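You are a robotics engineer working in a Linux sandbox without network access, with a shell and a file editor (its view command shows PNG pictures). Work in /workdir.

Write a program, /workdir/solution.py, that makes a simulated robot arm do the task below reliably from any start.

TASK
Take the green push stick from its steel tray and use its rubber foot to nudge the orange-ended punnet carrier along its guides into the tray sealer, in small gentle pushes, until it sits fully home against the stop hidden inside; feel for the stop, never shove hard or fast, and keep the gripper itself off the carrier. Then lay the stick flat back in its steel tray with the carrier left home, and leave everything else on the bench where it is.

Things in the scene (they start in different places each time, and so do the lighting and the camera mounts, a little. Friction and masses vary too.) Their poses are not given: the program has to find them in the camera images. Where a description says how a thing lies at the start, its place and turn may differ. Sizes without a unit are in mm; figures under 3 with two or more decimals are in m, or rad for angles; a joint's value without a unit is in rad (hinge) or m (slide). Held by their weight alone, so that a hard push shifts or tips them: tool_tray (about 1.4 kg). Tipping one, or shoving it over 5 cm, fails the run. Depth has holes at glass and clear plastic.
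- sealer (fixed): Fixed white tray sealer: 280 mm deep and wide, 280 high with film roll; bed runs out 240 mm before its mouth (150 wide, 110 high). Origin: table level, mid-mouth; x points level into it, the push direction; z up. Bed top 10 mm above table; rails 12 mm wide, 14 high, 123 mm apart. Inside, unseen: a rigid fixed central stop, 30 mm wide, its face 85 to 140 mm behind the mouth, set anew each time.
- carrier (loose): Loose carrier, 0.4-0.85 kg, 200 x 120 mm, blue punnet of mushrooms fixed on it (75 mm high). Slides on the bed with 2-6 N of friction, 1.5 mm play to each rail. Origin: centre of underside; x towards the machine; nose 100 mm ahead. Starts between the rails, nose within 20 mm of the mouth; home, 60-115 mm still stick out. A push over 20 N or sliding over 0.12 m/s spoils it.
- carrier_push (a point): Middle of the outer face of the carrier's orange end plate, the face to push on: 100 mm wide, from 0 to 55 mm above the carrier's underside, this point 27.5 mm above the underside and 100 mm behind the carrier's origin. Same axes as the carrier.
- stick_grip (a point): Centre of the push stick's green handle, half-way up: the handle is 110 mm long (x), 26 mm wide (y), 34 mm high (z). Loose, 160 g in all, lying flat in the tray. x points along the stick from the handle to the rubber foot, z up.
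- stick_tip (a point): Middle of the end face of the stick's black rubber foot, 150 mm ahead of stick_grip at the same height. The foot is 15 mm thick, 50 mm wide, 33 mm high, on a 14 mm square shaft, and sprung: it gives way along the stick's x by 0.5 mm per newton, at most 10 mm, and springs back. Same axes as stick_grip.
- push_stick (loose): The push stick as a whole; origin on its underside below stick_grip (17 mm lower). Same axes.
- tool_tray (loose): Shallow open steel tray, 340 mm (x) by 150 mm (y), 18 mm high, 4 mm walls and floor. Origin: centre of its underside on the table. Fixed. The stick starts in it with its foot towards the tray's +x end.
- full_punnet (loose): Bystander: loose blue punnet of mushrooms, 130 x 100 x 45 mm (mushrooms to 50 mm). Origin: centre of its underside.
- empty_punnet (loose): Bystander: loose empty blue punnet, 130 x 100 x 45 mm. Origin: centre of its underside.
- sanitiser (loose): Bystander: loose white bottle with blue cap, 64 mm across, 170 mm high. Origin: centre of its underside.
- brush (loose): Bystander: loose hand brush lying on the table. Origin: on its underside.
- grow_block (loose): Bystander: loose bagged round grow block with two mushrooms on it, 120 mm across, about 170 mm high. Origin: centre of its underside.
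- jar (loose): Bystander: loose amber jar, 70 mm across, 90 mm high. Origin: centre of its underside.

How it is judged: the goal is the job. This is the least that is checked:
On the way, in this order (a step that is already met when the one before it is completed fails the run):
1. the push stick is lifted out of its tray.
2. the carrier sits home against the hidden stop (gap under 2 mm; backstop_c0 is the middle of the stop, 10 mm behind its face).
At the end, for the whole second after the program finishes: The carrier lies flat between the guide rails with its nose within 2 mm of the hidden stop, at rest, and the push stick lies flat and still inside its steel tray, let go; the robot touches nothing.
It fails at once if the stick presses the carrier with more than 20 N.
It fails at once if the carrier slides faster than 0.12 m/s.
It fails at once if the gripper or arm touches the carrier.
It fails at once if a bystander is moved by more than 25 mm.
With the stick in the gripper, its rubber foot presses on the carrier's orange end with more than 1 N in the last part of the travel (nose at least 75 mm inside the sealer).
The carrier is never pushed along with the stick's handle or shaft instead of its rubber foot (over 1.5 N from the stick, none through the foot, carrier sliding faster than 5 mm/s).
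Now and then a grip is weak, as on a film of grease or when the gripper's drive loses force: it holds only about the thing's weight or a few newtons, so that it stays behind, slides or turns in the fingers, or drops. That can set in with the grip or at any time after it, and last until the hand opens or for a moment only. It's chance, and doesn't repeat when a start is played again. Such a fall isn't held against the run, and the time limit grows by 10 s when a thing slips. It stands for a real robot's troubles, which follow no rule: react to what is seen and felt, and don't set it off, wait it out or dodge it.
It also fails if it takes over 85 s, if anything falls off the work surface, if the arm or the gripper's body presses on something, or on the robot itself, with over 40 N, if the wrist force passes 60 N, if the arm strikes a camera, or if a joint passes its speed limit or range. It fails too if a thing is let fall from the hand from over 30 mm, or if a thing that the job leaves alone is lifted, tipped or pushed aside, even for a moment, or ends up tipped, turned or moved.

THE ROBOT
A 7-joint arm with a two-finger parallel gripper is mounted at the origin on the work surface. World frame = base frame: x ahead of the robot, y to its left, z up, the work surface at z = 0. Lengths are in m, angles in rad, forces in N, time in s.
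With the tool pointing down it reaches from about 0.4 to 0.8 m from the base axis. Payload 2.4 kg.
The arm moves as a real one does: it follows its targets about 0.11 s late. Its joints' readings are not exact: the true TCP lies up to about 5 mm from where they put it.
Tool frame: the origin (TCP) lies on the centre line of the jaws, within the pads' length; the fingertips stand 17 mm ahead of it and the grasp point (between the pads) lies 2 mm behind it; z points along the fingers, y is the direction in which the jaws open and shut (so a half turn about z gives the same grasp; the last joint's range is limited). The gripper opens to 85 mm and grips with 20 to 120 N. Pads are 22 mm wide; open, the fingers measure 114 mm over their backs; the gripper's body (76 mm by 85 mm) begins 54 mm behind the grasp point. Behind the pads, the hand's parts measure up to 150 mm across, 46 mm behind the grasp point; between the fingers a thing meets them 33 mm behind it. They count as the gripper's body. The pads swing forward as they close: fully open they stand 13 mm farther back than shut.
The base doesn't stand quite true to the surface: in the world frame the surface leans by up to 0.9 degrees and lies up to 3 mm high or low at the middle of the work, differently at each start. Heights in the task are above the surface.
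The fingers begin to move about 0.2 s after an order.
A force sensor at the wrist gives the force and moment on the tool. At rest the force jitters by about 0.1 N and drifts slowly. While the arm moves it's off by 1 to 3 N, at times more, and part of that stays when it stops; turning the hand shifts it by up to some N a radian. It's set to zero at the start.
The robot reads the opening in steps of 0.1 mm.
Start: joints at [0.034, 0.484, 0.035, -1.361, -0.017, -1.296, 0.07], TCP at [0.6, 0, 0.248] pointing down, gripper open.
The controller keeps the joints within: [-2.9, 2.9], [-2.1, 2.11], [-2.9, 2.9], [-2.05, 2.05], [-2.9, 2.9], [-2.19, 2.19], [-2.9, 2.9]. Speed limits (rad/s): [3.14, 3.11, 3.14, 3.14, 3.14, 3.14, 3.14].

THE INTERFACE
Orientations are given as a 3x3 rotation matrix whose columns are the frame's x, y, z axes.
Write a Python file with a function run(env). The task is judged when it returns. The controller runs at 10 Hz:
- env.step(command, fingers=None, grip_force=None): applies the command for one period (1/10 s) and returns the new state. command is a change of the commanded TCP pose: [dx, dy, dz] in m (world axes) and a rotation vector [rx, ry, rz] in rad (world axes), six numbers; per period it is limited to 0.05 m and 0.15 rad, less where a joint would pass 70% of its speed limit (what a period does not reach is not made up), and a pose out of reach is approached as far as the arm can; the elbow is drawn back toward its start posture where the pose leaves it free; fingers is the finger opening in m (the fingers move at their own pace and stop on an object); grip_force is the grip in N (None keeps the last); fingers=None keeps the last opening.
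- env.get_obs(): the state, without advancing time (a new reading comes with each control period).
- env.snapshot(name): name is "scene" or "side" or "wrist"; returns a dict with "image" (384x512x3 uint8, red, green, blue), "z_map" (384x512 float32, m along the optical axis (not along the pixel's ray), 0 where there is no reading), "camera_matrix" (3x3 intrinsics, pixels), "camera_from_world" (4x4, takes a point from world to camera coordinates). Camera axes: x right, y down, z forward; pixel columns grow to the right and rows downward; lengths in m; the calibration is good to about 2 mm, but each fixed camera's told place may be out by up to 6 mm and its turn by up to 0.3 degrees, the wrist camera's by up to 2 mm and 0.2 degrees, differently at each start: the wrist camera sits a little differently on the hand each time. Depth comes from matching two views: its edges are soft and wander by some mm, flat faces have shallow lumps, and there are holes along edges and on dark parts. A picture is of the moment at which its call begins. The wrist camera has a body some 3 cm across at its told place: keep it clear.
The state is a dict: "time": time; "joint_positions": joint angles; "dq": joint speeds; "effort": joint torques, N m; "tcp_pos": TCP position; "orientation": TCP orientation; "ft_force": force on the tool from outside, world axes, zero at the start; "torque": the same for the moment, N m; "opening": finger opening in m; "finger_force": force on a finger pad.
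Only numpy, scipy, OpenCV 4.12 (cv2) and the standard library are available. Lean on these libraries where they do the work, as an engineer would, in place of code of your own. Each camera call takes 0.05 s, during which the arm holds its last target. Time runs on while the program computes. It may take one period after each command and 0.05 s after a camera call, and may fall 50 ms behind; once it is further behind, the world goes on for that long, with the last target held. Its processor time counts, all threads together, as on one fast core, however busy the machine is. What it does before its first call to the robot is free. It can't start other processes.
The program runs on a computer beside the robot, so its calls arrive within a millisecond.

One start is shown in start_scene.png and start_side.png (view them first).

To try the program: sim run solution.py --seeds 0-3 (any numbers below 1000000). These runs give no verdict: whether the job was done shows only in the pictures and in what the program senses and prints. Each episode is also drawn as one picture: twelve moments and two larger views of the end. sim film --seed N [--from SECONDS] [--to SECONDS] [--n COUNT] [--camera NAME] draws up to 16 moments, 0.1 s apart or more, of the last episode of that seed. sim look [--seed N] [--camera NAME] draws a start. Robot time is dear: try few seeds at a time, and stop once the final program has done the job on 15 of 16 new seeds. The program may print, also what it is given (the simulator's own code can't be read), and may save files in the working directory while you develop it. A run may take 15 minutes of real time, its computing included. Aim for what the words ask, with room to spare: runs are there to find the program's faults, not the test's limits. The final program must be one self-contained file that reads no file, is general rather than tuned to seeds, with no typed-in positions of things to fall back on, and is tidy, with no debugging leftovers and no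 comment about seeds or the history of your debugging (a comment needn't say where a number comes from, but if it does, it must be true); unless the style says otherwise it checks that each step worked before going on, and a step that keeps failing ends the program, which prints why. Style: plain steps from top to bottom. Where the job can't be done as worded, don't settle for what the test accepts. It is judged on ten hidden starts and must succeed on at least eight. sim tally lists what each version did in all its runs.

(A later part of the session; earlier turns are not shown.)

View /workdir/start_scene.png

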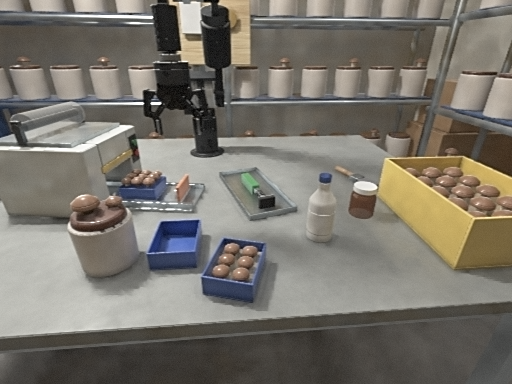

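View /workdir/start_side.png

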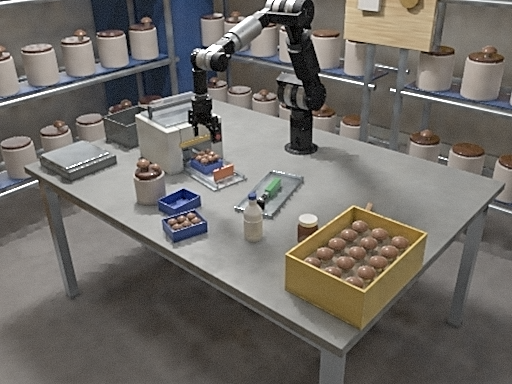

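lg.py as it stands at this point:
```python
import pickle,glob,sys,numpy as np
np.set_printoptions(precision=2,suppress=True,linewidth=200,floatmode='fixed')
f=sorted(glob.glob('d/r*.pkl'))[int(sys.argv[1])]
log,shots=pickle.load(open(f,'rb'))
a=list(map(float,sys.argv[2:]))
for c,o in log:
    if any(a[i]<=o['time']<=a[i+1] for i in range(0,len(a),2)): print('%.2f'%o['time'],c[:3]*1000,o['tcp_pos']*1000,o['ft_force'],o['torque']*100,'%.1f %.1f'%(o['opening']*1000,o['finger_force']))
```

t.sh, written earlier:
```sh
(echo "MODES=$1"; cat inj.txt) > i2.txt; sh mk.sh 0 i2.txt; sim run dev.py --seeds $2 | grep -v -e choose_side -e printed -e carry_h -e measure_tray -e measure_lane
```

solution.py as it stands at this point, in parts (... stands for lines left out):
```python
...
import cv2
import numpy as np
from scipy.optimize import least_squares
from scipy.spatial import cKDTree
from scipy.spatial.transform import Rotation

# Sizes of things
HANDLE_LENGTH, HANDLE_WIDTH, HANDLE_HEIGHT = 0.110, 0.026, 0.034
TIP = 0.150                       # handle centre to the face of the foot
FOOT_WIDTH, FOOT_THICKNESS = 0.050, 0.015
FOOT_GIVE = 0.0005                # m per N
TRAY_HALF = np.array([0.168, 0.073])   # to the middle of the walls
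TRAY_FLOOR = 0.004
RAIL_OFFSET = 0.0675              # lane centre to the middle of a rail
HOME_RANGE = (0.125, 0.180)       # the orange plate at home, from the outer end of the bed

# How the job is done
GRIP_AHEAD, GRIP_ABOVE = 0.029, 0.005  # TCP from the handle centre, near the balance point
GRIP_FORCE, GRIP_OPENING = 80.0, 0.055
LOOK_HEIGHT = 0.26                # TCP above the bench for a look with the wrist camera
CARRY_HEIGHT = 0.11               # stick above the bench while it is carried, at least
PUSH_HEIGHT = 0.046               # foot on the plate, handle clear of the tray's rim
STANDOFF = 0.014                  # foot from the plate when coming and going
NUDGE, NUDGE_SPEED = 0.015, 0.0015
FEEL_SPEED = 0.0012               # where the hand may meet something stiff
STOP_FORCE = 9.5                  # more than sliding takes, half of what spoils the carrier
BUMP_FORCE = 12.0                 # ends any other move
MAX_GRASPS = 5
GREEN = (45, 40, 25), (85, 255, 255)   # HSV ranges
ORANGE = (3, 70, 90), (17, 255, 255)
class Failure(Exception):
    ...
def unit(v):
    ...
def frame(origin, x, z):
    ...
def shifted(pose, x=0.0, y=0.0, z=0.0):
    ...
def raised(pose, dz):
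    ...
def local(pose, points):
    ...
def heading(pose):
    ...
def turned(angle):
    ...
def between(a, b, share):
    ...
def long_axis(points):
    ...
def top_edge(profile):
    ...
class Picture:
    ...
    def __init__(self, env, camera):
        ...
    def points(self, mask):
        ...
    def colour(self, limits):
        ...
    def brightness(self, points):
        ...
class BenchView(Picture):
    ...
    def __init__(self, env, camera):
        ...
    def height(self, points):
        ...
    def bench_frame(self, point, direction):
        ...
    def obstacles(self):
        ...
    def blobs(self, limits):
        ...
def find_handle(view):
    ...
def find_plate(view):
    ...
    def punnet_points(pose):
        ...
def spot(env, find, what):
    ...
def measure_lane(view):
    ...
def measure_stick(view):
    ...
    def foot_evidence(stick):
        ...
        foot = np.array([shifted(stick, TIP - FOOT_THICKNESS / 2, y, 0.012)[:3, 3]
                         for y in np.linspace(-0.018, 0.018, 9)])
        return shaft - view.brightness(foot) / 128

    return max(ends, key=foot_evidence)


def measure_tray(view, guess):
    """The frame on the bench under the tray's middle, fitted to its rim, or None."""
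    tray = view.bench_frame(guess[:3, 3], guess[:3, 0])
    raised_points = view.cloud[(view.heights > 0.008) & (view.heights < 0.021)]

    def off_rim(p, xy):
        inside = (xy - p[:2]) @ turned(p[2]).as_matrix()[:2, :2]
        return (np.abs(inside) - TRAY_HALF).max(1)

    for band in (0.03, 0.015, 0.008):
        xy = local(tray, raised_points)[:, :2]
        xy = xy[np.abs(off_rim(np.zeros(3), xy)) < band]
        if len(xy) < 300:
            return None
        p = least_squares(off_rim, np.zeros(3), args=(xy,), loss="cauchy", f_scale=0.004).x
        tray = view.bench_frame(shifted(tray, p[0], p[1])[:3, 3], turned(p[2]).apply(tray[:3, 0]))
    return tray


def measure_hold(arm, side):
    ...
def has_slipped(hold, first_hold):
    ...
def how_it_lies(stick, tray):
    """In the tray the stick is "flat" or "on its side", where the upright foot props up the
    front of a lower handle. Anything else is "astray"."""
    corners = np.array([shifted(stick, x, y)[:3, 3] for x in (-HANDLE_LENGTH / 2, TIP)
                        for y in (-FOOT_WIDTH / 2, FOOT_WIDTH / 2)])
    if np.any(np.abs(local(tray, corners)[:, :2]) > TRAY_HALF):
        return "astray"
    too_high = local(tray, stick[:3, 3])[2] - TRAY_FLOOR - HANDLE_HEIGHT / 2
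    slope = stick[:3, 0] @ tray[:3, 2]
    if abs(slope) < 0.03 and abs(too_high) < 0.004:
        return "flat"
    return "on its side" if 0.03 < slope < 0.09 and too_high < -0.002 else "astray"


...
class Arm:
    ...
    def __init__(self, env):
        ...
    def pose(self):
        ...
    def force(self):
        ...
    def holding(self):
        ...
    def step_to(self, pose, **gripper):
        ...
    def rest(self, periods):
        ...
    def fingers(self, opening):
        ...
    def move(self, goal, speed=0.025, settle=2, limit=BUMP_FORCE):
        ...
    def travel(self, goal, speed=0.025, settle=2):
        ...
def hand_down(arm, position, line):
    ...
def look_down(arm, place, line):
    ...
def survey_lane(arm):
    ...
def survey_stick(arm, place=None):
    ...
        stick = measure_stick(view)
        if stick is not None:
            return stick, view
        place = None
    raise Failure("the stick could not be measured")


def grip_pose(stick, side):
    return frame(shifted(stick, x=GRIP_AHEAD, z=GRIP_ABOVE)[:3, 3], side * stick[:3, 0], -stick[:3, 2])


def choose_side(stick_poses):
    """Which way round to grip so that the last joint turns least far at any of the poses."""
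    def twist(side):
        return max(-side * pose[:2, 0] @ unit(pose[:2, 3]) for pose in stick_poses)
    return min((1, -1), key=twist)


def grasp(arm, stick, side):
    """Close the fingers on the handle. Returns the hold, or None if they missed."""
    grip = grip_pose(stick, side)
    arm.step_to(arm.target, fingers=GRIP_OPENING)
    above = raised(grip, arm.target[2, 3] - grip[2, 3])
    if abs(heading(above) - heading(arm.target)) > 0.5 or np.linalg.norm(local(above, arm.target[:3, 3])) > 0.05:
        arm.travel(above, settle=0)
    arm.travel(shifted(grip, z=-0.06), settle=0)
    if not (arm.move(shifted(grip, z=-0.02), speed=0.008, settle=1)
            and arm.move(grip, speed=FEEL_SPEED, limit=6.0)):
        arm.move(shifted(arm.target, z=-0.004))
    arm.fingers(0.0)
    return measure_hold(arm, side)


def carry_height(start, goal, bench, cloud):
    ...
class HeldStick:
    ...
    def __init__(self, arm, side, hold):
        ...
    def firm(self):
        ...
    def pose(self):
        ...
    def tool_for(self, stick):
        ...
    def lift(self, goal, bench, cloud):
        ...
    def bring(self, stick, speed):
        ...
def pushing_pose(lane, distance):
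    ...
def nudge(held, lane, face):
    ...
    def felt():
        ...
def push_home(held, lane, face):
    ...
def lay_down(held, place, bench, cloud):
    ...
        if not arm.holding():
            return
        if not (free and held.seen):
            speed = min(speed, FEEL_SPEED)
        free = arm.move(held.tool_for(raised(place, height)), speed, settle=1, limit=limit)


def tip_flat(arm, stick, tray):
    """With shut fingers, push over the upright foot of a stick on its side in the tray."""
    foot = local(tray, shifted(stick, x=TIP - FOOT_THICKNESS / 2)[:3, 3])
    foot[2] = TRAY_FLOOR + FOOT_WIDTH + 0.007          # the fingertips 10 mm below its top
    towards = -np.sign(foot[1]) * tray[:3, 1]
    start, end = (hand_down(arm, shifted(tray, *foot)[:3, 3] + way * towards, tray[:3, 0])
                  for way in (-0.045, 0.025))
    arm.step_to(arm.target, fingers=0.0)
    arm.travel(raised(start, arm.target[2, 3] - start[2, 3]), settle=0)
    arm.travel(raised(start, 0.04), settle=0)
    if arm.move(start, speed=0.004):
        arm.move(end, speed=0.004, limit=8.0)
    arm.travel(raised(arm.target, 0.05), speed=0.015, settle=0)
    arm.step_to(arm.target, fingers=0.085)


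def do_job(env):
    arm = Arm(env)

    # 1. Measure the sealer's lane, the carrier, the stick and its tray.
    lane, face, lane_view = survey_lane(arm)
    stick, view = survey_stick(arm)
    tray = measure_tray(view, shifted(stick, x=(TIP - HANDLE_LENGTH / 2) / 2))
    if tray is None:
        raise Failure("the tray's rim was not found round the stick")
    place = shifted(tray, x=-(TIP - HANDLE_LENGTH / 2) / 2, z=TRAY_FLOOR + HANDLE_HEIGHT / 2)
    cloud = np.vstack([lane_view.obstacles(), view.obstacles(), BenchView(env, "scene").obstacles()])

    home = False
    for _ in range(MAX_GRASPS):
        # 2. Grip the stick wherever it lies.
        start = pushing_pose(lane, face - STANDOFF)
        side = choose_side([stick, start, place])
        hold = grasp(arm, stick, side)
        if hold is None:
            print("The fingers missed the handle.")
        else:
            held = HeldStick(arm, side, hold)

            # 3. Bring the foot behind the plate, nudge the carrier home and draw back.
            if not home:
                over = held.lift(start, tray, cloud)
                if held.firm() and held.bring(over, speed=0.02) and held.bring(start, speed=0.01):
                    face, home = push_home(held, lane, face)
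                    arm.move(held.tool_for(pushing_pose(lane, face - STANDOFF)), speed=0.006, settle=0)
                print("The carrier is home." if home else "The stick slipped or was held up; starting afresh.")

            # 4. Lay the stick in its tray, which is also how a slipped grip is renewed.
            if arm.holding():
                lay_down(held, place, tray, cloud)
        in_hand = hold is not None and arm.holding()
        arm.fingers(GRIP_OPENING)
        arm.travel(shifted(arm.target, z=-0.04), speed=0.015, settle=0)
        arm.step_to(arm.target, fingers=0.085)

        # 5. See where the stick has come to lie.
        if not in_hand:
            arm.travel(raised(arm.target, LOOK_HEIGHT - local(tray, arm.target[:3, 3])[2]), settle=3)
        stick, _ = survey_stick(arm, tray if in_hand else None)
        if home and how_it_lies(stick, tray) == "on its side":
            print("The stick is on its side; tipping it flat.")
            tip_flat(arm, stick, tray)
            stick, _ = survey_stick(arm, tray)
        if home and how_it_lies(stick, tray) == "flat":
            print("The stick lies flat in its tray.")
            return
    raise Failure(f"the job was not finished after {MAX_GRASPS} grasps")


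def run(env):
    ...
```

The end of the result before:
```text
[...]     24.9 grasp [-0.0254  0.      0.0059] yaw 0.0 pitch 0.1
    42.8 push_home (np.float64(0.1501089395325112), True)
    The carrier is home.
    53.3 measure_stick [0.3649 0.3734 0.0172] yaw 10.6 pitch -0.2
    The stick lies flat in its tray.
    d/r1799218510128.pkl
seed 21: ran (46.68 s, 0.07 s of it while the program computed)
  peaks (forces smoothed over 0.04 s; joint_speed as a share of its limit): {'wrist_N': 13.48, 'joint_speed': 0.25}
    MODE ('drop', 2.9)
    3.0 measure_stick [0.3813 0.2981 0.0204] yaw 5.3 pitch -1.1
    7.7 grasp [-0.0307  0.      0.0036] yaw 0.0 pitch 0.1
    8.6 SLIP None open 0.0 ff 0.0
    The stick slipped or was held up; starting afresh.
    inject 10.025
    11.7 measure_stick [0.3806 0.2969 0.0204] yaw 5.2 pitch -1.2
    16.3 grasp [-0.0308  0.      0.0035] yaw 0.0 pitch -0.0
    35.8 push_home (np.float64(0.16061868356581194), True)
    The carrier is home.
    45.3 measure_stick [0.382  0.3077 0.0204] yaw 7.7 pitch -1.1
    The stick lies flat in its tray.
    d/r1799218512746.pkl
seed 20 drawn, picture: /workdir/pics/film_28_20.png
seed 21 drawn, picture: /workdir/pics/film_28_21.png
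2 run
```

```bash
cd /workdir; sim film --seed 14 --from 53 --to 56.5 --n 12 --camera wrist; sim film --seed 18 --from 15 --to 21 --n 8 --camera wrist; python3 lg.py 0 52.8 56; python3 lg.py 1 17.5 20
```

View /workdir/pics/film_24_14.png

```text
picture: /workdir/pics/part_1_14.png
picture: /workdir/pics/part_2_18.png
52.85 [ 0.00  0.00 -2.42] [588.13 146.82  62.50] [-0.20 -0.27 -0.07] [0.85 0.49 0.82] 0.0 0.0
52.95 [ 0.00  0.00 -1.21] [588.04 146.81  59.89] [-0.24  0.07  0.03] [ 0.82 -0.85 -0.38] 0.0 0.0
53.05 [0.00 0.00 0.00] [588.06 146.82  58.64] [-0.21  0.19 -0.31] [ 0.25 -0.34 -0.41] 0.0 0.0
53.15 [0.00 0.00 0.00] [588.15 146.84  58.49] [-0.05  0.22 -0.42] [-1.32 -0.81  1.47] 0.0 0.0
53.25 [-0.01  1.30 -0.01] [588.18 146.93  58.48] [ 0.01  0.30 -0.22] [-1.33 -0.29  0.05] 0.0 0.0
53.35 [-0.01  2.59 -0.02] [588.15 147.24  58.46] [-0.43 -0.06 -0.44] [-1.08 -2.22  1.51] 0.0 0.0
53.45 [-0.02  3.89 -0.03] [587.78 149.17  58.06] [-0.71 -0.28  0.03] [-3.48  0.20  0.65] 0.0 0.0
53.55 [-0.02  3.89 -0.03] [587.92 153.29  58.11] [-0.56  0.03 -0.13] [-0.94 -0.01  0.38] 0.0 0.0
53.65 [-0.02  3.89 -0.03] [588.07 157.87  58.26] [-0.11  0.33 -0.62] [ 0.16 -0.15 -0.33] 0.0 0.0
53.75 [-0.02  3.89 -0.03] [588.04 162.11  58.31] [-0.31  0.23 -0.20] [-0.35  0.84 -1.77] 0.0 0.0
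53.85 [-0.02  3.89 -0.03] [588.18 165.44  58.59] [-0.76 -3.14  4.29] [-49.75  10.47  -0.14] -0.0 2.3
53.95 [-0.02  3.89 -0.03] [588.76 168.34  59.27] [-0.17 -2.91  5.90] [-58.55   4.51  -0.09] -0.0 2.8
54.05 [-0.02  3.89 -0.03] [589.10 172.18  59.42] [ 0.39 -3.74  6.03] [-56.65  -6.06   0.39] -0.0 2.7
54.15 [-0.02  3.89 -0.03] [589.20 176.15  59.41] [ 0.54 -3.45  5.96] [-57.54 -11.29   0.19] -0.0 2.7
54.25 [-0.02  3.89 -0.03] [589.21 180.05  59.39] [ 0.37 -3.37  6.25] [-55.81  -9.98   1.07] -0.0 2.7
54.35 [-0.02  3.89 -0.03] [589.19 183.92  59.37] [ 0.55 -3.38  5.76] [-56.73 -10.34   0.28] -0.0 2.7
54.45 [-0.02  3.89 -0.03] [589.17 187.79  59.34] [ 0.22 -3.66  6.03] [-55.51 -10.26   1.71] -0.0 2.7
54.55 [-0.02  3.89 -0.03] [589.14 191.69  59.30] [ 0.29 -3.40  5.76] [-55.39 -10.01   1.66] -0.0 2.7
54.65 [-0.02  3.89 -0.03] [589.10 195.58  59.27] [ 0.48 -3.45  5.55] [-57.23  -9.46  -0.16] -0.0 2.7
54.75 [-0.02  3.89 -0.03] [589.06 199.48  59.23] [-0.07 -3.29  4.93] [-54.25  -7.42   1.33] -0.0 2.7
54.85 [-0.02  3.89 -0.03] [589.02 203.36  59.18] [ 0.16 -3.42  5.70] [-56.25  -6.22   1.20] -0.0 2.7
54.95 [-0.02  3.89 -0.03] [588.97 207.26  59.13] [ 0.66 -3.28  5.14] [-54.76  -4.89   1.52] -0.0 2.7
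55.05 [-0.01  2.59 -0.02] [588.94 211.09  59.09] [ 0.68 -3.06  5.77] [-53.53  -4.76   1.86] -0.0 2.6
55.15 [-0.01  1.30 -0.01] [588.86 214.02  58.98] [-0.63 -3.10  5.10] [-49.46  -6.86   1.37] -0.0 2.4
55.25 [0.00 0.00 0.00] [588.81 215.51  58.93] [ 0.10 -3.09  5.05] [-50.81  -6.74   0.19] -0.0 2.5
55.35 [0.00 0.00 0.00] [588.80 215.72  58.92] [-0.13 -3.03  5.04] [-52.09  -7.98   1.91] -0.0 2.4
55.45 [0.00 0.00 4.17] [588.66 215.70  58.98] [ 1.09 -2.60  4.33] [-43.83 -23.31   0.43] -0.0 2.2
55.55 [0.00 0.00 8.33] [587.47 216.10  60.85] [-0.28 -0.02 -0.79] [-5.26 -3.58 -0.01] -0.0 0.1
55.65 [ 0.00  0.00 12.50] [586.72 216.70  68.41] [ 0.70 -0.04 -0.57] [ 0.88 -0.19  0.24] 0.0 0.0
55.75 [ 0.00  0.00 12.50] [587.36 217.11  81.33] [0.03 0.61 0.35] [-1.69 -0.75  0.18] 0.0 0.0
55.85 [0.00 0.00 8.33] [588.07 217.54  94.74] [ 0.51  0.89 -0.87] [-0.77  0.60  0.32] 0.0 0.0
55.95 [0.00 0.00 4.17] [588.24 217.88 103.98] [-0.40 -0.14  0.70] [-1.07  0.16  0.91] 0.0 0.0
17.50 [-0.07  0.02 -1.17] [444.74 329.85  39.69] [ 0.19  0.04 -0.14] [-1.22 -4.01 -1.86] 55.0 0.0
17.60 [-0.07  0.02 -1.17] [444.62 329.83  38.37] [-0.17  0.47  0.12] [-1.55 -3.88 -0.48] 55.0 0.0
17.70 [-0.07  0.02 -1.17] [444.54 329.83  37.14] [ 0.07 -0.11  0.17] [-1.48 -3.96 -0.39] 55.0 0.0
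17.80 [-0.07  0.02 -1.17] [444.48 329.84  35.95] [0.04 0.13 0.23] [ 0.66 -4.11 -0.75] 55.0 0.0
17.90 [-0.07  0.02 -1.17] [444.41 329.87  34.77] [0.33 0.20 0.08] [-1.23 -4.44 -0.81] 55.0 0.0
18.00 [-0.07  0.02 -1.17] [444.35 329.87  33.59] [ 0.27 -0.36 -0.06] [-0.43 -4.89 -1.74] 55.0 0.0
18.10 [-0.07  0.02 -1.17] [444.28 329.90  32.41] [ 0.17 -0.00  0.50] [-2.02 -2.43 -0.45] 55.0 0.0
18.20 [-0.07  0.02 -1.17] [444.21 329.92  31.24] [ 0.22 -0.13  0.47] [-1.85 -2.83  1.63] 55.0 0.0
18.30 [-0.07  0.02 -1.17] [444.15 329.94  30.07] [-0.26 -0.39  0.13] [ 0.02 -3.06  0.27] 55.0 0.0
18.40 [-0.07  0.02 -1.17] [444.08 329.96  28.89] [-0.10 -0.04 -0.02] [ 0.28 -3.49  1.09] 55.0 0.0
18.50 [-0.07  0.02 -1.17] [444.02 329.98  27.72] [ 0.23 -0.03  0.12] [-1.02 -4.60 -0.40] 55.0 0.0
18.60 [-0.07  0.02 -1.17] [443.95 330.00  26.54] [ 0.19 -0.28  0.25] [-0.07 -2.70  0.63] 55.0 0.0
18.70 [-0.07  0.02 -1.17] [443.89 330.01  25.37] [ 0.28 -0.27 -0.05] [-2.95 -3.42  0.32] 55.0 0.0
18.80 [-0.04  0.01 -0.78] [443.81 330.03  24.23] [-0.04  0.01 -0.24] [-2.05 -2.34 -1.46] 55.0 0.0
18.90 [-0.02  0.01 -0.39] [443.74 330.03  23.39] [ 0.23 -0.02 -0.16] [-1.75 -2.99 -0.29] 55.0 0.0
19.00 [0.00 0.00 0.00] [443.73 330.03  22.99] [0.22 0.31 0.08] [-1.58 -3.32 -0.42] 55.0 0.0
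19.10 [0.00 0.00 0.00] [443.73 330.04  22.90] [0.33 0.26 0.15] [-1.58 -3.66 -2.47] 55.0 0.0
19.20 [0.00 0.00 0.00] [443.72 330.03  22.83] [0.32 0.30 0.11] [-1.22 -3.79 -1.09] 55.0 0.0
19.30 [0.00 0.00 0.00] [443.69 330.01  22.75] [0.23 0.19 0.10] [ 0.05 -4.42  0.51] 55.0 0.0
19.40 [0.00 0.00 0.00] [443.47 328.98  22.61] [-0.74 -3.89  2.36] [-75.76  14.55   6.52] 41.8 1.8
19.50 [0.00 0.00 0.00] [443.71 329.23  23.26] [-1.42 -3.68 10.79] [-87.56  41.63  22.32] 35.8 79.4
19.60 [0.00 0.00 0.00] [443.71 329.23  23.25] [-2.75 -3.36 11.52] [-78.23  67.03  23.04] 35.8 79.7
19.70 [0.00 0.00 0.00] [443.72 329.23  23.24] [-3.60 -3.92 13.02] [-90.55  83.89  23.87] 35.8 79.9
19.80 [0.00 0.00 0.00] [443.73 329.24  23.24] [-3.80 -3.85 13.69] [-90.86  85.18  23.99] 35.8 80.0
19.90 [0.00 0.00 0.00] [443.84 330.01  22.76] [ 0.09 -0.37  0.49] [-0.51 -3.72 -0.29] 49.1 0.0
20.00 [0.00 0.00 0.00] [443.65 330.25  22.67] [ 0.07 -0.16 -0.21] [-1.16 -1.90 -2.59] 55.0 0.0
```

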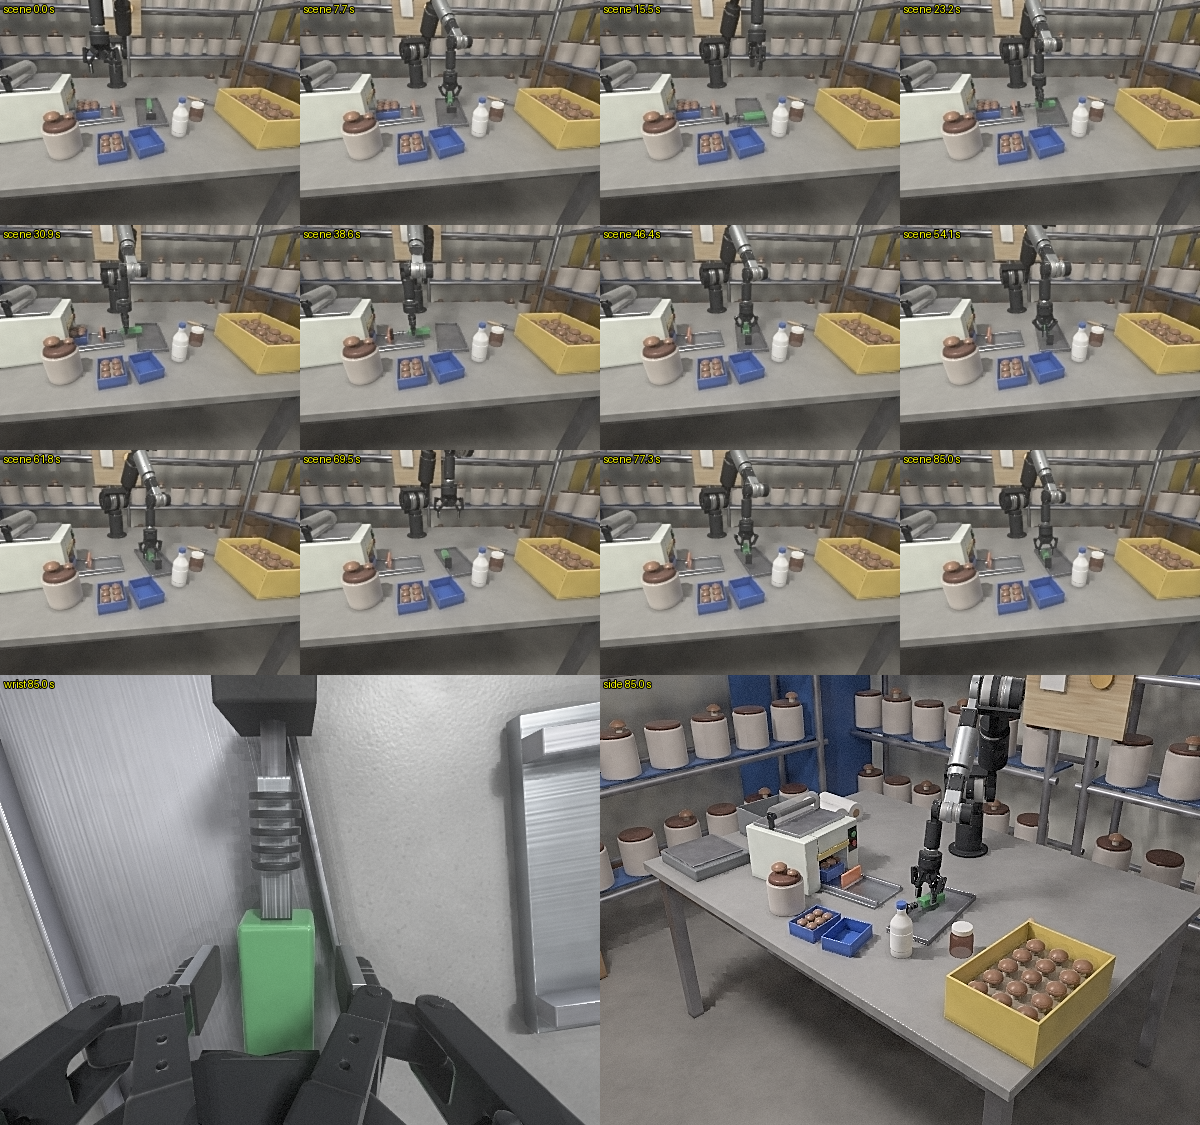

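View /workdir/pics/part_1_14.png

View /workdir/pics/part_2_18.png

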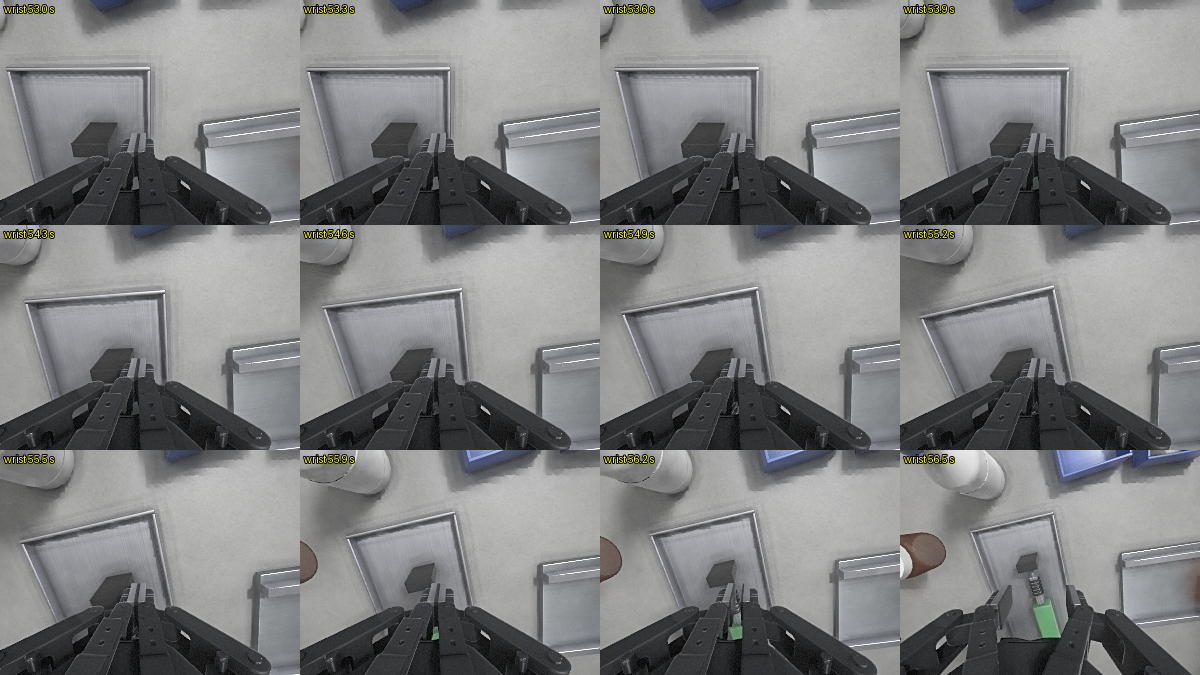

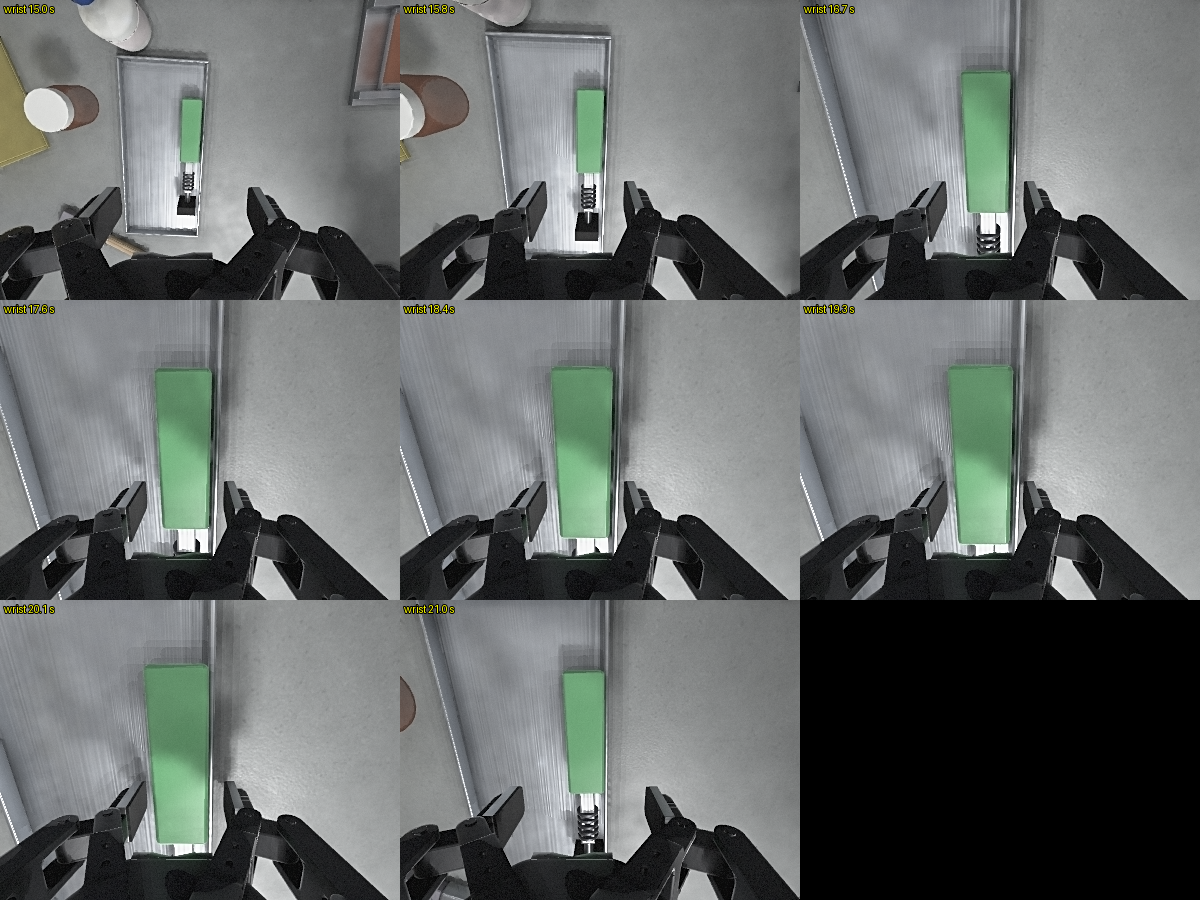

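```bash
cd /workdir; cat > ed.py <<'E'
s=open('solution.py').read()
def R(a,b):
    global s
    assert s.count(a)==1,a
    s=s.replace(a,b)
def B(a,b,new):
    global s
    i=s.index(a);j=s.index(b,i)
    s=s[:i]+new+s[j:]
R("FOOT_WIDTH, FOOT_THICKNESS = 0.050, 0.015","FOOT_WIDTH, FOOT_HEIGHT, FOOT_THICKNESS = 0.050, 0.033, 0.015")
R("TRAY_FLOOR = 0.004\n","TRAY_FLOOR, TRAY_HEIGHT = 0.004, 0.018\n")
R("HOME_RANGE =","RAIL_TOP = 0.024\nHOME_RANGE =")
R("\n# How the job is done","FINGERTIP, FINGER_THICKNESS = 0.017, 0.012\n\n# How the job is done")
B("def grip_pose","def choose_side",'''def grip_pose(stick, side, tray, lane):
    """The tool pose on the handle, with the fingertips above any wall or rail in their sweep."""
    grip = frame(shifted(stick, x=GRIP_AHEAD, z=GRIP_ABOVE)[:3, 3], side * stick[:3, 0], -stick[:3, 2])
    sweep = np.array([shifted(grip, x, y)[:3, 3] for x in (-0.013, 0.013)
                      for y in np.linspace(-0.045, 0.045, 19)])
    x, y, _ = local(lane, sweep).T
    if np.any((x > -0.003) & (np.abs(np.abs(y) - RAIL_OFFSET) < 0.009)):
        ground = RAIL_TOP
    elif np.any(np.abs(outside_rim(local(tray, sweep))) < 0.005):
        ground = TRAY_HEIGHT
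    else:
        ground = TRAY_FLOOR
    return raised(grip, max(0, ground + FINGERTIP + 0.002 - local(tray, grip[:3, 3])[2]))


''')
R('''def grasp(arm, stick, side):
    """Close the fingers on the handle. Returns the hold, or None if they missed."""
    grip = grip_pose(stick, side)
''','''def grasp(arm, grip, side):
    """Close the fingers on the handle. Returns the hold, or None if they missed."""
''')
R("grasp(arm, stick, side)\n","grasp(arm, grip_pose(stick, side, tray, lane), side)\n")
R("def measure_tray(",'''def outside_rim(points):
    """How far points given in the tray's frame lie outside its rim (inside is negative)."""
    return (np.abs(points[:, :2]) - TRAY_HALF).max(1)


def measure_tray(''')
R('''        inside = (xy - p[:2]) @ turned(p[2]).as_matrix()[:2, :2]
        return (np.abs(inside) - TRAY_HALF).max(1)
''','''        return outside_rim((xy - p[:2]) @ turned(p[2]).as_matrix()[:2, :2])
''')
R("fitted to its rim, or None.","fitted to its rim.")
R('''        if len(xy) < 300:
            return None''','''        if len(xy) < 300:
            raise Failure("the tray's rim is not to be seen round the stick")''')
R("np.any(np.abs(local(tray, corners)[:, :2]) > TRAY_HALF)","np.any(outside_rim(local(tray, corners)) > 0)")
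B("def tip_flat","def do_job",'''def tip_flat(arm, stick, tray):
    """With shut fingers, roll over the upright foot of a stick on its side in the tray.
    The fingertip climbs a little faster than the foot's face, or it would jam on the rubber."""
    x, y, _ = local(tray, shifted(stick, x=TIP - FOOT_THICKNESS / 2)[:3, 3])
    way = -np.sign(y)

    def tool_at(roll, up_the_face, gap=0.0):
        across = up_the_face * np.sin(roll) - FOOT_HEIGHT * np.cos(roll)    # from the edge it rolls on
        height = up_the_face * np.cos(roll) + FOOT_HEIGHT * np.sin(roll)
        tool = shifted(tray, x, y + way * (FOOT_HEIGHT / 2 + across - FINGER_THICKNESS - gap),
                       TRAY_FLOOR + height + FINGERTIP)
        return hand_down(arm, tool[:3, 3], stick[:3, 0])

    start = tool_at(0, 0.024, gap=0.008)
    arm.step_to(arm.target, fingers=0.0)
    arm.travel(raised(start, arm.target[2, 3] - start[2, 3]), settle=0)
    arm.travel(raised(start, 0.05), settle=0)
    if arm.move(start, speed=0.004) and arm.move(tool_at(0, 0.032), speed=0.003, settle=0, limit=4.0):
        zero = arm.force()
        for roll, up_the_face in np.linspace((0, 0.032), (1.1, 0.045), 20):
            arm.step_to(tool_at(roll, up_the_face))
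            if np.linalg.norm(arm.force() - zero) > 4.0:
                break
    arm.travel(raised(arm.target, 0.05), speed=0.015, settle=0)
    arm.step_to(arm.target, fingers=0.085)


''')
B("    tray = measure_tray(view, shifted","    cloud =","    tray = measure_tray(view, shifted(stick, x=STICK_MIDDLE))\n")
R("FOOT_WIDTH, FOOT_HEIGHT, FOOT_T","STICK_MIDDLE = (TIP - HANDLE_LENGTH / 2) / 2\nFOOT_WIDTH, FOOT_HEIGHT, FOOT_T")
R("        side = choose_side(","        place = shifted(tray, x=-STICK_MIDDLE, z=TRAY_FLOOR + HANDLE_HEIGHT / 2)\n        side = choose_side(")
B("        if not in_hand:","        if home and how_it_lies(stick, tray) == \"on",'''        if in_hand:
            stick, view = survey_stick(arm, tray)
            tray = measure_tray(view, tray)
        else:
            arm.travel(raised(arm.target, LOOK_HEIGHT - local(tray, arm.target[:3, 3])[2]), settle=3)
            stick, _ = survey_stick(arm)
''')
open('solution.py','w').write(s)
E
python3 ed.py; rm d/r*; sed -i 's/ -e measure_tray//' t.sh; sh t.sh "[('drop',2.4)]" 14;  sh t.sh "[('drop',2.0)]" 18-19
```

```text
seed 14: ran (59.75 s, 0.05 s of it while the program computed)
  peaks (forces smoothed over 0.04 s; joint_speed as a share of its limit): {'wrist_N': 11.14, 'joint_speed': 0.32}
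    MODE ('drop', 2.4)
    2.4 measure_stick [0.4431 0.2139 0.0173] yaw -2.1 pitch 0.2
    2.4 measure_tray [ 0.4913  0.2098 -0.0033] yaw 0.3 pitch 0.2
    7.2 grasp [-0.0305  0.      0.0045] yaw 0.0 pitch 0.1
    inject 9.1
    9.8 SLIP None open 0.035947 ff 0.0
    The stick slipped or was held up; starting afresh.
    9.8 SLIP None open 0.035947 ff 0.0
    11.4 SLIP None open 0.0 ff 0.0
    15.4 measure_stick [0.5765 0.2211 0.0127] yaw -76.4 pitch 3.6
    20.0 grasp [-0.0313  0.      0.0048] yaw 0.0 pitch -0.0
    40.5 push_home (np.float64(0.1614179509007884), True)
    The carrier is home.
    50.0 measure_stick [0.4461 0.1927 0.013 ] yaw -0.5 pitch 3.7
    50.0 measure_tray [ 0.4903  0.2101 -0.0034] yaw 0.4 pitch 0.2
    The stick is on its side; tipping it flat.
    58.4 measure_stick [0.4442 0.2333 0.0173] yaw 4.5 pitch 0.1
    The stick lies flat in its tray.
    d/r1799218699529.pkl
seed 14 drawn, picture: /workdir/pics/film_29_14.png
1 run
seed 18: stopped at 85.00 s: out of time (85.0 s, 0.07 s of it while the program computed)
  peaks (forces smoothed over 0.04 s; joint_speed as a share of its limit): {'wrist_N': 11.35, 'joint_speed': 0.45}
    MODE ('drop', 2.0)
    2.9 measure_stick [0.4877 0.3552 0.0203] yaw 160.7 pitch -0.3
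    2.9 measure_tray [ 0.4346  0.3854 -0.001 ] yaw 163.7 pitch -0.5
    7.6 grasp [0.0276 0.     0.0052] yaw -180.0 pitch 0.6
    inject 9.05
    11.2 SLIP None open 0.0 ff 0.0
    The stick slipped or was held up; starting afresh.
    15.1 measure_stick [0.4712 0.3221 0.0156] yaw 163.7 pitch 3.3
    19.6 grasp [0.0288 0.     0.0191] yaw -180.0 pitch 0.7
    45.5 push_home (np.float64(0.17854638476570817), True)
    The carrier is home.
    56.3 measure_stick [0.4869 0.3888 0.0156] yaw 163.1 pitch 3.0
    56.3 measure_tray [ 0.4344  0.3851 -0.0011] yaw 163.7 pitch -0.5
    The stick is on its side; tipping it flat.
    64.7 measure_stick [0.485  0.3846 0.0155] yaw 167.9 pitch 2.7
    69.3 grasp [0.0278 0.     0.0055] yaw -180.0 pitch -0.3
    77.3 measure_stick [0.4869 0.3883 0.0157] yaw 163.0 pitch 3.0
    77.3 measure_tray [ 0.4343  0.3851 -0.0011] yaw 163.7 pitch -0.5
    The stick is on its side; tipping it flat.
    d/r1799218822446.pkl
seed 19: stopped at 85.00 s: out of time (85.0 s)
  peaks (forces smoothed over 0.04 s; joint_speed as a share of its limit): {'wrist_N': 13.15, 'joint_speed': 0.37}
    MODE ('drop', 2.0)
    3.0 measure_stick [0.3441 0.2654 0.0181] yaw 9.3 pitch 0.3
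    3.0 measure_tray [ 0.3817  0.2701 -0.0026] yaw 4.1 pitch 0.4
    7.8 grasp [-0.03    0.      0.0058] yaw 0.0 pitch -0.2
    inject 9.25
    10.8 SLIP None open 0.0 ff 0.0
    The stick slipped or was held up; starting afresh.
    15.2 measure_stick [0.4077 0.2634 0.0133] yaw -38.7 pitch 3.5
    20.6 grasp [-0.0306  0.      0.0201] yaw 0.0 pitch 0.4
    40.8 push_home (np.float64(0.14416156032504365), True)
    The carrier is home.
    50.9 measure_stick [0.3381 0.2504 0.0131] yaw 3.7 pitch 3.9
    50.9 measure_tray [ 0.3822  0.2696 -0.0027] yaw 4.1 pitch 0.4
    The stick is on its side; tipping it flat.
    59.2 measure_stick [0.3385 0.2559 0.0133] yaw 9.5 pitch 3.8
    63.9 grasp [-0.0314  0.      0.0055] yaw 0.0 pitch -0.2
    72.0 measure_stick [0.3386 0.2502 0.0133] yaw 3.8 pitch 4.0
    72.0 measure_tray [ 0.3823  0.2696 -0.0027] yaw 4.1 pitch 0.4
    The stick is on its side; tipping it flat.
    80.4 measure_stick [0.3392 0.2559 0.0134] yaw 9.3 pitch 3.9
    d/r1799218825288.pkl
seed 18 drawn, picture: /workdir/pics/film_31_18.png
seed 19 drawn, picture: /workdir/pics/film_31_19.png
2 run
```

```bash
cd /workdir; sim film --seed 19 --from 54.2 --to 57.4 --n 16 --camera wrist; python3 lg.py 2 54.2 57.4; python3 lg.py 0 53.5 56.5
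```

View /workdir/pics/part_3_19.png

```text
picture: /workdir/pics/part_3_19.png
54.25 [0.00 0.00 0.00] [482.36 222.98  42.96] [ 0.35  0.40 -0.65] [-1.12 -0.56  0.12] 0.0 0.0
54.35 [0.00 0.00 0.00] [482.45 223.01  42.78] [ 0.33  0.20 -0.30] [-0.60  1.41 -1.31] 0.0 0.0
54.45 [-0.05  0.66  0.67] [482.47 223.07  42.74] [ 0.32  0.41 -0.14] [ 0.38 -0.21 -2.42] 0.0 0.0
54.55 [-0.11  1.32  1.34] [482.40 223.33  42.71] [ 0.60  0.46 -0.36] [-0.49 -1.77 -0.38] 0.0 0.0
54.65 [-0.16  1.99  2.01] [481.57 223.43  43.36] [ 0.61 -0.42 -0.59] [-1.12 -0.36  0.40] 0.0 0.0
54.75 [-0.16  1.99  2.01] [481.65 225.41  45.64] [ 0.27  0.17 -1.07] [-0.90 -0.53  0.43] 0.0 0.0
54.85 [-0.11  1.32  1.34] [481.98 228.06  48.24] [ 0.44  0.22 -0.50] [-4.17 -0.69 -1.27] 0.0 0.1
54.95 [-0.05  0.66  0.67] [481.94 229.82  49.92] [ 0.73 -0.21 -0.45] [-5.98 -1.11 -0.19] -0.0 0.1
55.05 [0.00 0.00 0.00] [481.84 230.73  50.69] [ 0.41  0.16 -0.57] [-4.90 -1.26  0.57] -0.0 0.1
55.15 [-0.16  1.93  2.55] [481.68 231.00  51.05] [ 0.41 -0.24 -0.53] [-6.84 -4.04  0.09] -0.0 0.1
55.25 [-0.17  2.12  2.43] [481.48 232.44  52.96] [ 0.27 -0.32 -0.44] [-7.06  0.69  0.01] -0.0 0.1
55.35 [-0.18  2.29  2.29] [481.56 234.86  55.68] [ 0.57 -0.31 -0.77] [-5.31 -2.40  0.32] -0.0 0.1
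55.45 [-0.19  2.46  2.15] [481.42 237.28  58.13] [ 0.02 -0.13 -0.10] [-7.82 -1.22 -0.28] -0.0 0.1
55.55 [-0.20  2.62  1.99] [481.19 239.73  60.27] [ 0.25 -0.37 -0.37] [-6.16 -1.74  0.53] -0.0 0.1
55.65 [-0.21  2.76  1.82] [480.96 242.33  62.22] [ 0.10 -0.01  0.22] [-7.26 -0.72 -0.66] -0.0 0.2
55.75 [-0.22  2.90  1.65] [480.76 245.21  64.04] [ 0.21  0.16 -0.90] [ 0.09 -0.61 -0.97] 0.0 0.0
55.85 [-0.23  3.03  1.46] [480.49 247.99  65.66] [ 0.21 -0.43 -0.33] [-7.03 -0.70 -0.42] -0.0 0.1
55.95 [-0.24  3.14  1.26] [480.27 250.92  67.09] [ 0.11 -0.16 -0.50] [-5.97 -0.81  0.08] -0.0 0.1
56.05 [-0.24  3.24  1.06] [480.07 254.06  68.38] [-0.18 -0.35 -0.21] [-5.65 -0.11  0.59] -0.0 0.1
56.15 [-0.25  3.33  0.84] [479.89 257.45  69.63] [-0.10  1.04 -0.41] [0.42 0.69 1.16] 0.0 0.0
56.25 [-0.25  3.41  0.63] [479.74 260.89  70.89] [ 0.82 -0.03 -0.25] [ 0.78  0.14 -0.49] 0.0 0.0
56.35 [-0.25  3.47  0.40] [479.64 264.34  71.99] [ 0.04 -0.13 -0.16] [ 0.20 -0.47 -1.57] 0.0 0.0
56.45 [-0.25  3.51  0.17] [479.34 267.75  72.25] [-0.50  0.22 -0.26] [ 0.19  1.04 -0.11] 0.0 0.0
56.55 [-0.25  3.54 -0.06] [478.95 271.15  72.03] [0.33 0.00 0.09] [-0.90 -1.81 -0.56] 0.0 0.0
56.65 [-0.25  3.56 -0.30] [478.62 274.62  71.71] [ 0.35 -0.14  0.32] [-1.38 -0.25  0.41] 0.0 0.0
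56.75 [-0.25  3.56 -0.54] [478.34 278.15  71.30] [-0.07  0.21 -0.12] [-0.32 -0.22  0.02] 0.0 0.0
56.85 [-0.25  3.54 -0.78] [478.08 281.69  70.73] [ 0.20  0.43 -0.39] [-1.26  0.24  0.34] 0.0 0.0
56.95 [-0.25  3.51 -1.01] [477.82 285.23  69.93] [-0.17 -0.31 -0.17] [ 0.19  0.23 -0.13] 0.0 0.0
57.05 [0.00 0.00 4.17] [477.37 288.33  69.38] [-0.19  1.37 -0.36] [ 2.18  0.74 -0.39] 0.0 0.0
57.15 [0.00 0.00 8.33] [476.69 288.69  71.70] [ 0.17  0.02 -0.82] [ 0.85  1.18 -0.80] 0.0 0.0
57.25 [ 0.00  0.00 12.50] [476.62 288.62  79.72] [-0.04 -0.31 -0.44] [-1.08 -1.33  1.43] 0.0 0.0
57.35 [ 0.00  0.00 12.50] [477.18 289.04  92.50] [ 0.01 -0.31 -0.88] [ 0.60 -0.64 -0.95] 0.0 0.0
53.55 [-0.01  0.67  0.66] [588.51 155.18  42.27] [-0.42  0.02 -0.06] [-0.64 -0.20  0.67] 0.0 0.0
53.65 [-0.01  1.34  1.32] [588.49 155.35  42.25] [-0.12  0.12 -0.33] [ 0.51 -0.98  0.12] 0.0 0.0
53.75 [-0.02  2.01  1.99] [587.63 155.60  42.60] [-0.36  0.03 -0.51] [-1.92  1.56 -1.69] 0.0 0.0
53.85 [-0.02  2.01  1.99] [587.68 157.58  44.74] [-0.26 -0.14 -0.52] [-1.19  0.23 -0.76] 0.0 0.0
53.95 [-0.01  1.34  1.32] [588.25 160.25  47.47] [ 0.10  0.87 -0.02] [ 0.17 -1.01 -0.61] 0.0 0.0
54.05 [-0.01  0.67  0.66] [588.42 162.15  49.30] [ 0.12 -0.06  0.11] [0.59 0.30 0.30] 0.0 0.0
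54.15 [0.00 0.00 0.00] [588.38 162.95  50.08] [-0.04 -0.16 -0.19] [-7.63 -1.92  0.56] -0.0 0.1
54.25 [-0.02  1.96  2.53] [588.23 163.17  50.40] [-0.05 -0.32 -0.31] [-6.74 -0.93  1.07] -0.0 0.1
54.35 [-0.02  2.15  2.40] [588.15 164.63  52.29] [-0.06 -0.27 -0.61] [-7.10 -0.14  0.30] -0.0 0.1
54.45 [-0.02  2.32  2.27] [588.41 167.07  55.04] [-0.32 -0.48 -0.24] [-5.62 -0.91  1.53] -0.0 0.1
54.55 [-0.02  2.49  2.12] [588.45 169.55  57.48] [-0.22 -0.35 -0.44] [-7.69 -1.55  1.27] -0.0 0.2
54.65 [-0.02  2.64  1.97] [588.40 172.03  59.61] [ 0.02 -0.37 -0.50] [-8.69 -1.82 -0.72] -0.0 0.1
54.75 [-0.02  2.79  1.80] [588.36 174.66  61.53] [-0.48 -0.25 -1.07] [-5.90 -0.80  0.67] -0.0 0.1
54.85 [-0.02  2.93  1.62] [588.33 177.48  63.31] [-0.25 -0.01 -0.21] [-1.15  0.20  0.36] 0.0 0.0
54.95 [-0.02  3.05  1.43] [588.28 180.47  64.91] [ 0.24 -0.13 -0.90] [-5.82  0.62  0.88] -0.0 0.2
55.05 [-0.02  3.16  1.23] [588.22 183.29  66.33] [ 0.09 -0.49  0.42] [-12.89   4.32   1.52] -0.0 0.3
55.15 [-0.02  3.26  1.03] [588.18 186.24  67.63] [-1.80 -1.19  0.95] [-18.92  11.81   1.64] -0.0 0.6
55.25 [-0.02  3.35  0.81] [588.27 189.47  68.84] [-0.73 -1.08  0.91] [-20.06  12.05   0.24] -0.0 0.6
55.35 [-0.02  3.42  0.59] [588.38 193.05  70.02] [-0.88 -0.86  0.89] [-15.90  10.63   1.59] -0.0 0.5
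55.45 [-0.02  3.48  0.37] [588.48 196.76  71.15] [-0.18 -0.32  0.26] [-9.74 10.21  0.74] -0.0 0.4
55.55 [-0.02  3.52  0.14] [588.54 200.31  71.55] [-0.44 -0.19  1.12] [-7.68  1.86  0.31] -0.0 0.4
55.65 [-0.02  3.55 -0.10] [588.50 203.79  71.33] [ 0.51 -0.43  1.19] [-5.18 -0.31  0.53] -0.0 0.4
55.75 [-0.02  3.56 -0.33] [588.41 207.24  70.98] [-0.16 -0.28  3.10] [-8.72  2.94  0.74] -0.0 1.1
55.85 [-0.02  3.56 -0.57] [588.41 210.78  70.72] [-0.25  0.21  3.39] [-4.32 11.15  1.11] -0.0 1.5
55.95 [-0.02  3.54 -0.81] [588.20 214.47  69.80] [-0.32 -0.19  0.32] [-0.72  0.07  0.92] -0.0 0.0
56.05 [-0.02  3.51 -1.05] [587.70 217.89  68.39] [ 0.14 -0.11 -0.46] [ 0.02 -0.73  0.60] 0.0 0.0
56.15 [0.00 0.00 4.17] [587.57 220.99  67.84] [ 0.29  0.32 -0.49] [ 1.48 -1.02 -0.59] 0.0 0.0
56.25 [0.00 0.00 8.33] [587.01 221.52  70.16] [-0.70  0.23 -0.90] [-0.42  0.02 -0.16] 0.0 0.0
56.35 [ 0.00  0.00 12.50] [587.01 221.35  78.28] [ 0.07  0.20 -0.58] [-0.65  0.75  0.74] 0.0 0.0
56.45 [ 0.00  0.00 12.50] [587.59 221.75  91.24] [ 0.94 -0.37 -1.10] [ 0.68  0.38 -2.14] 0.0 0.0
```

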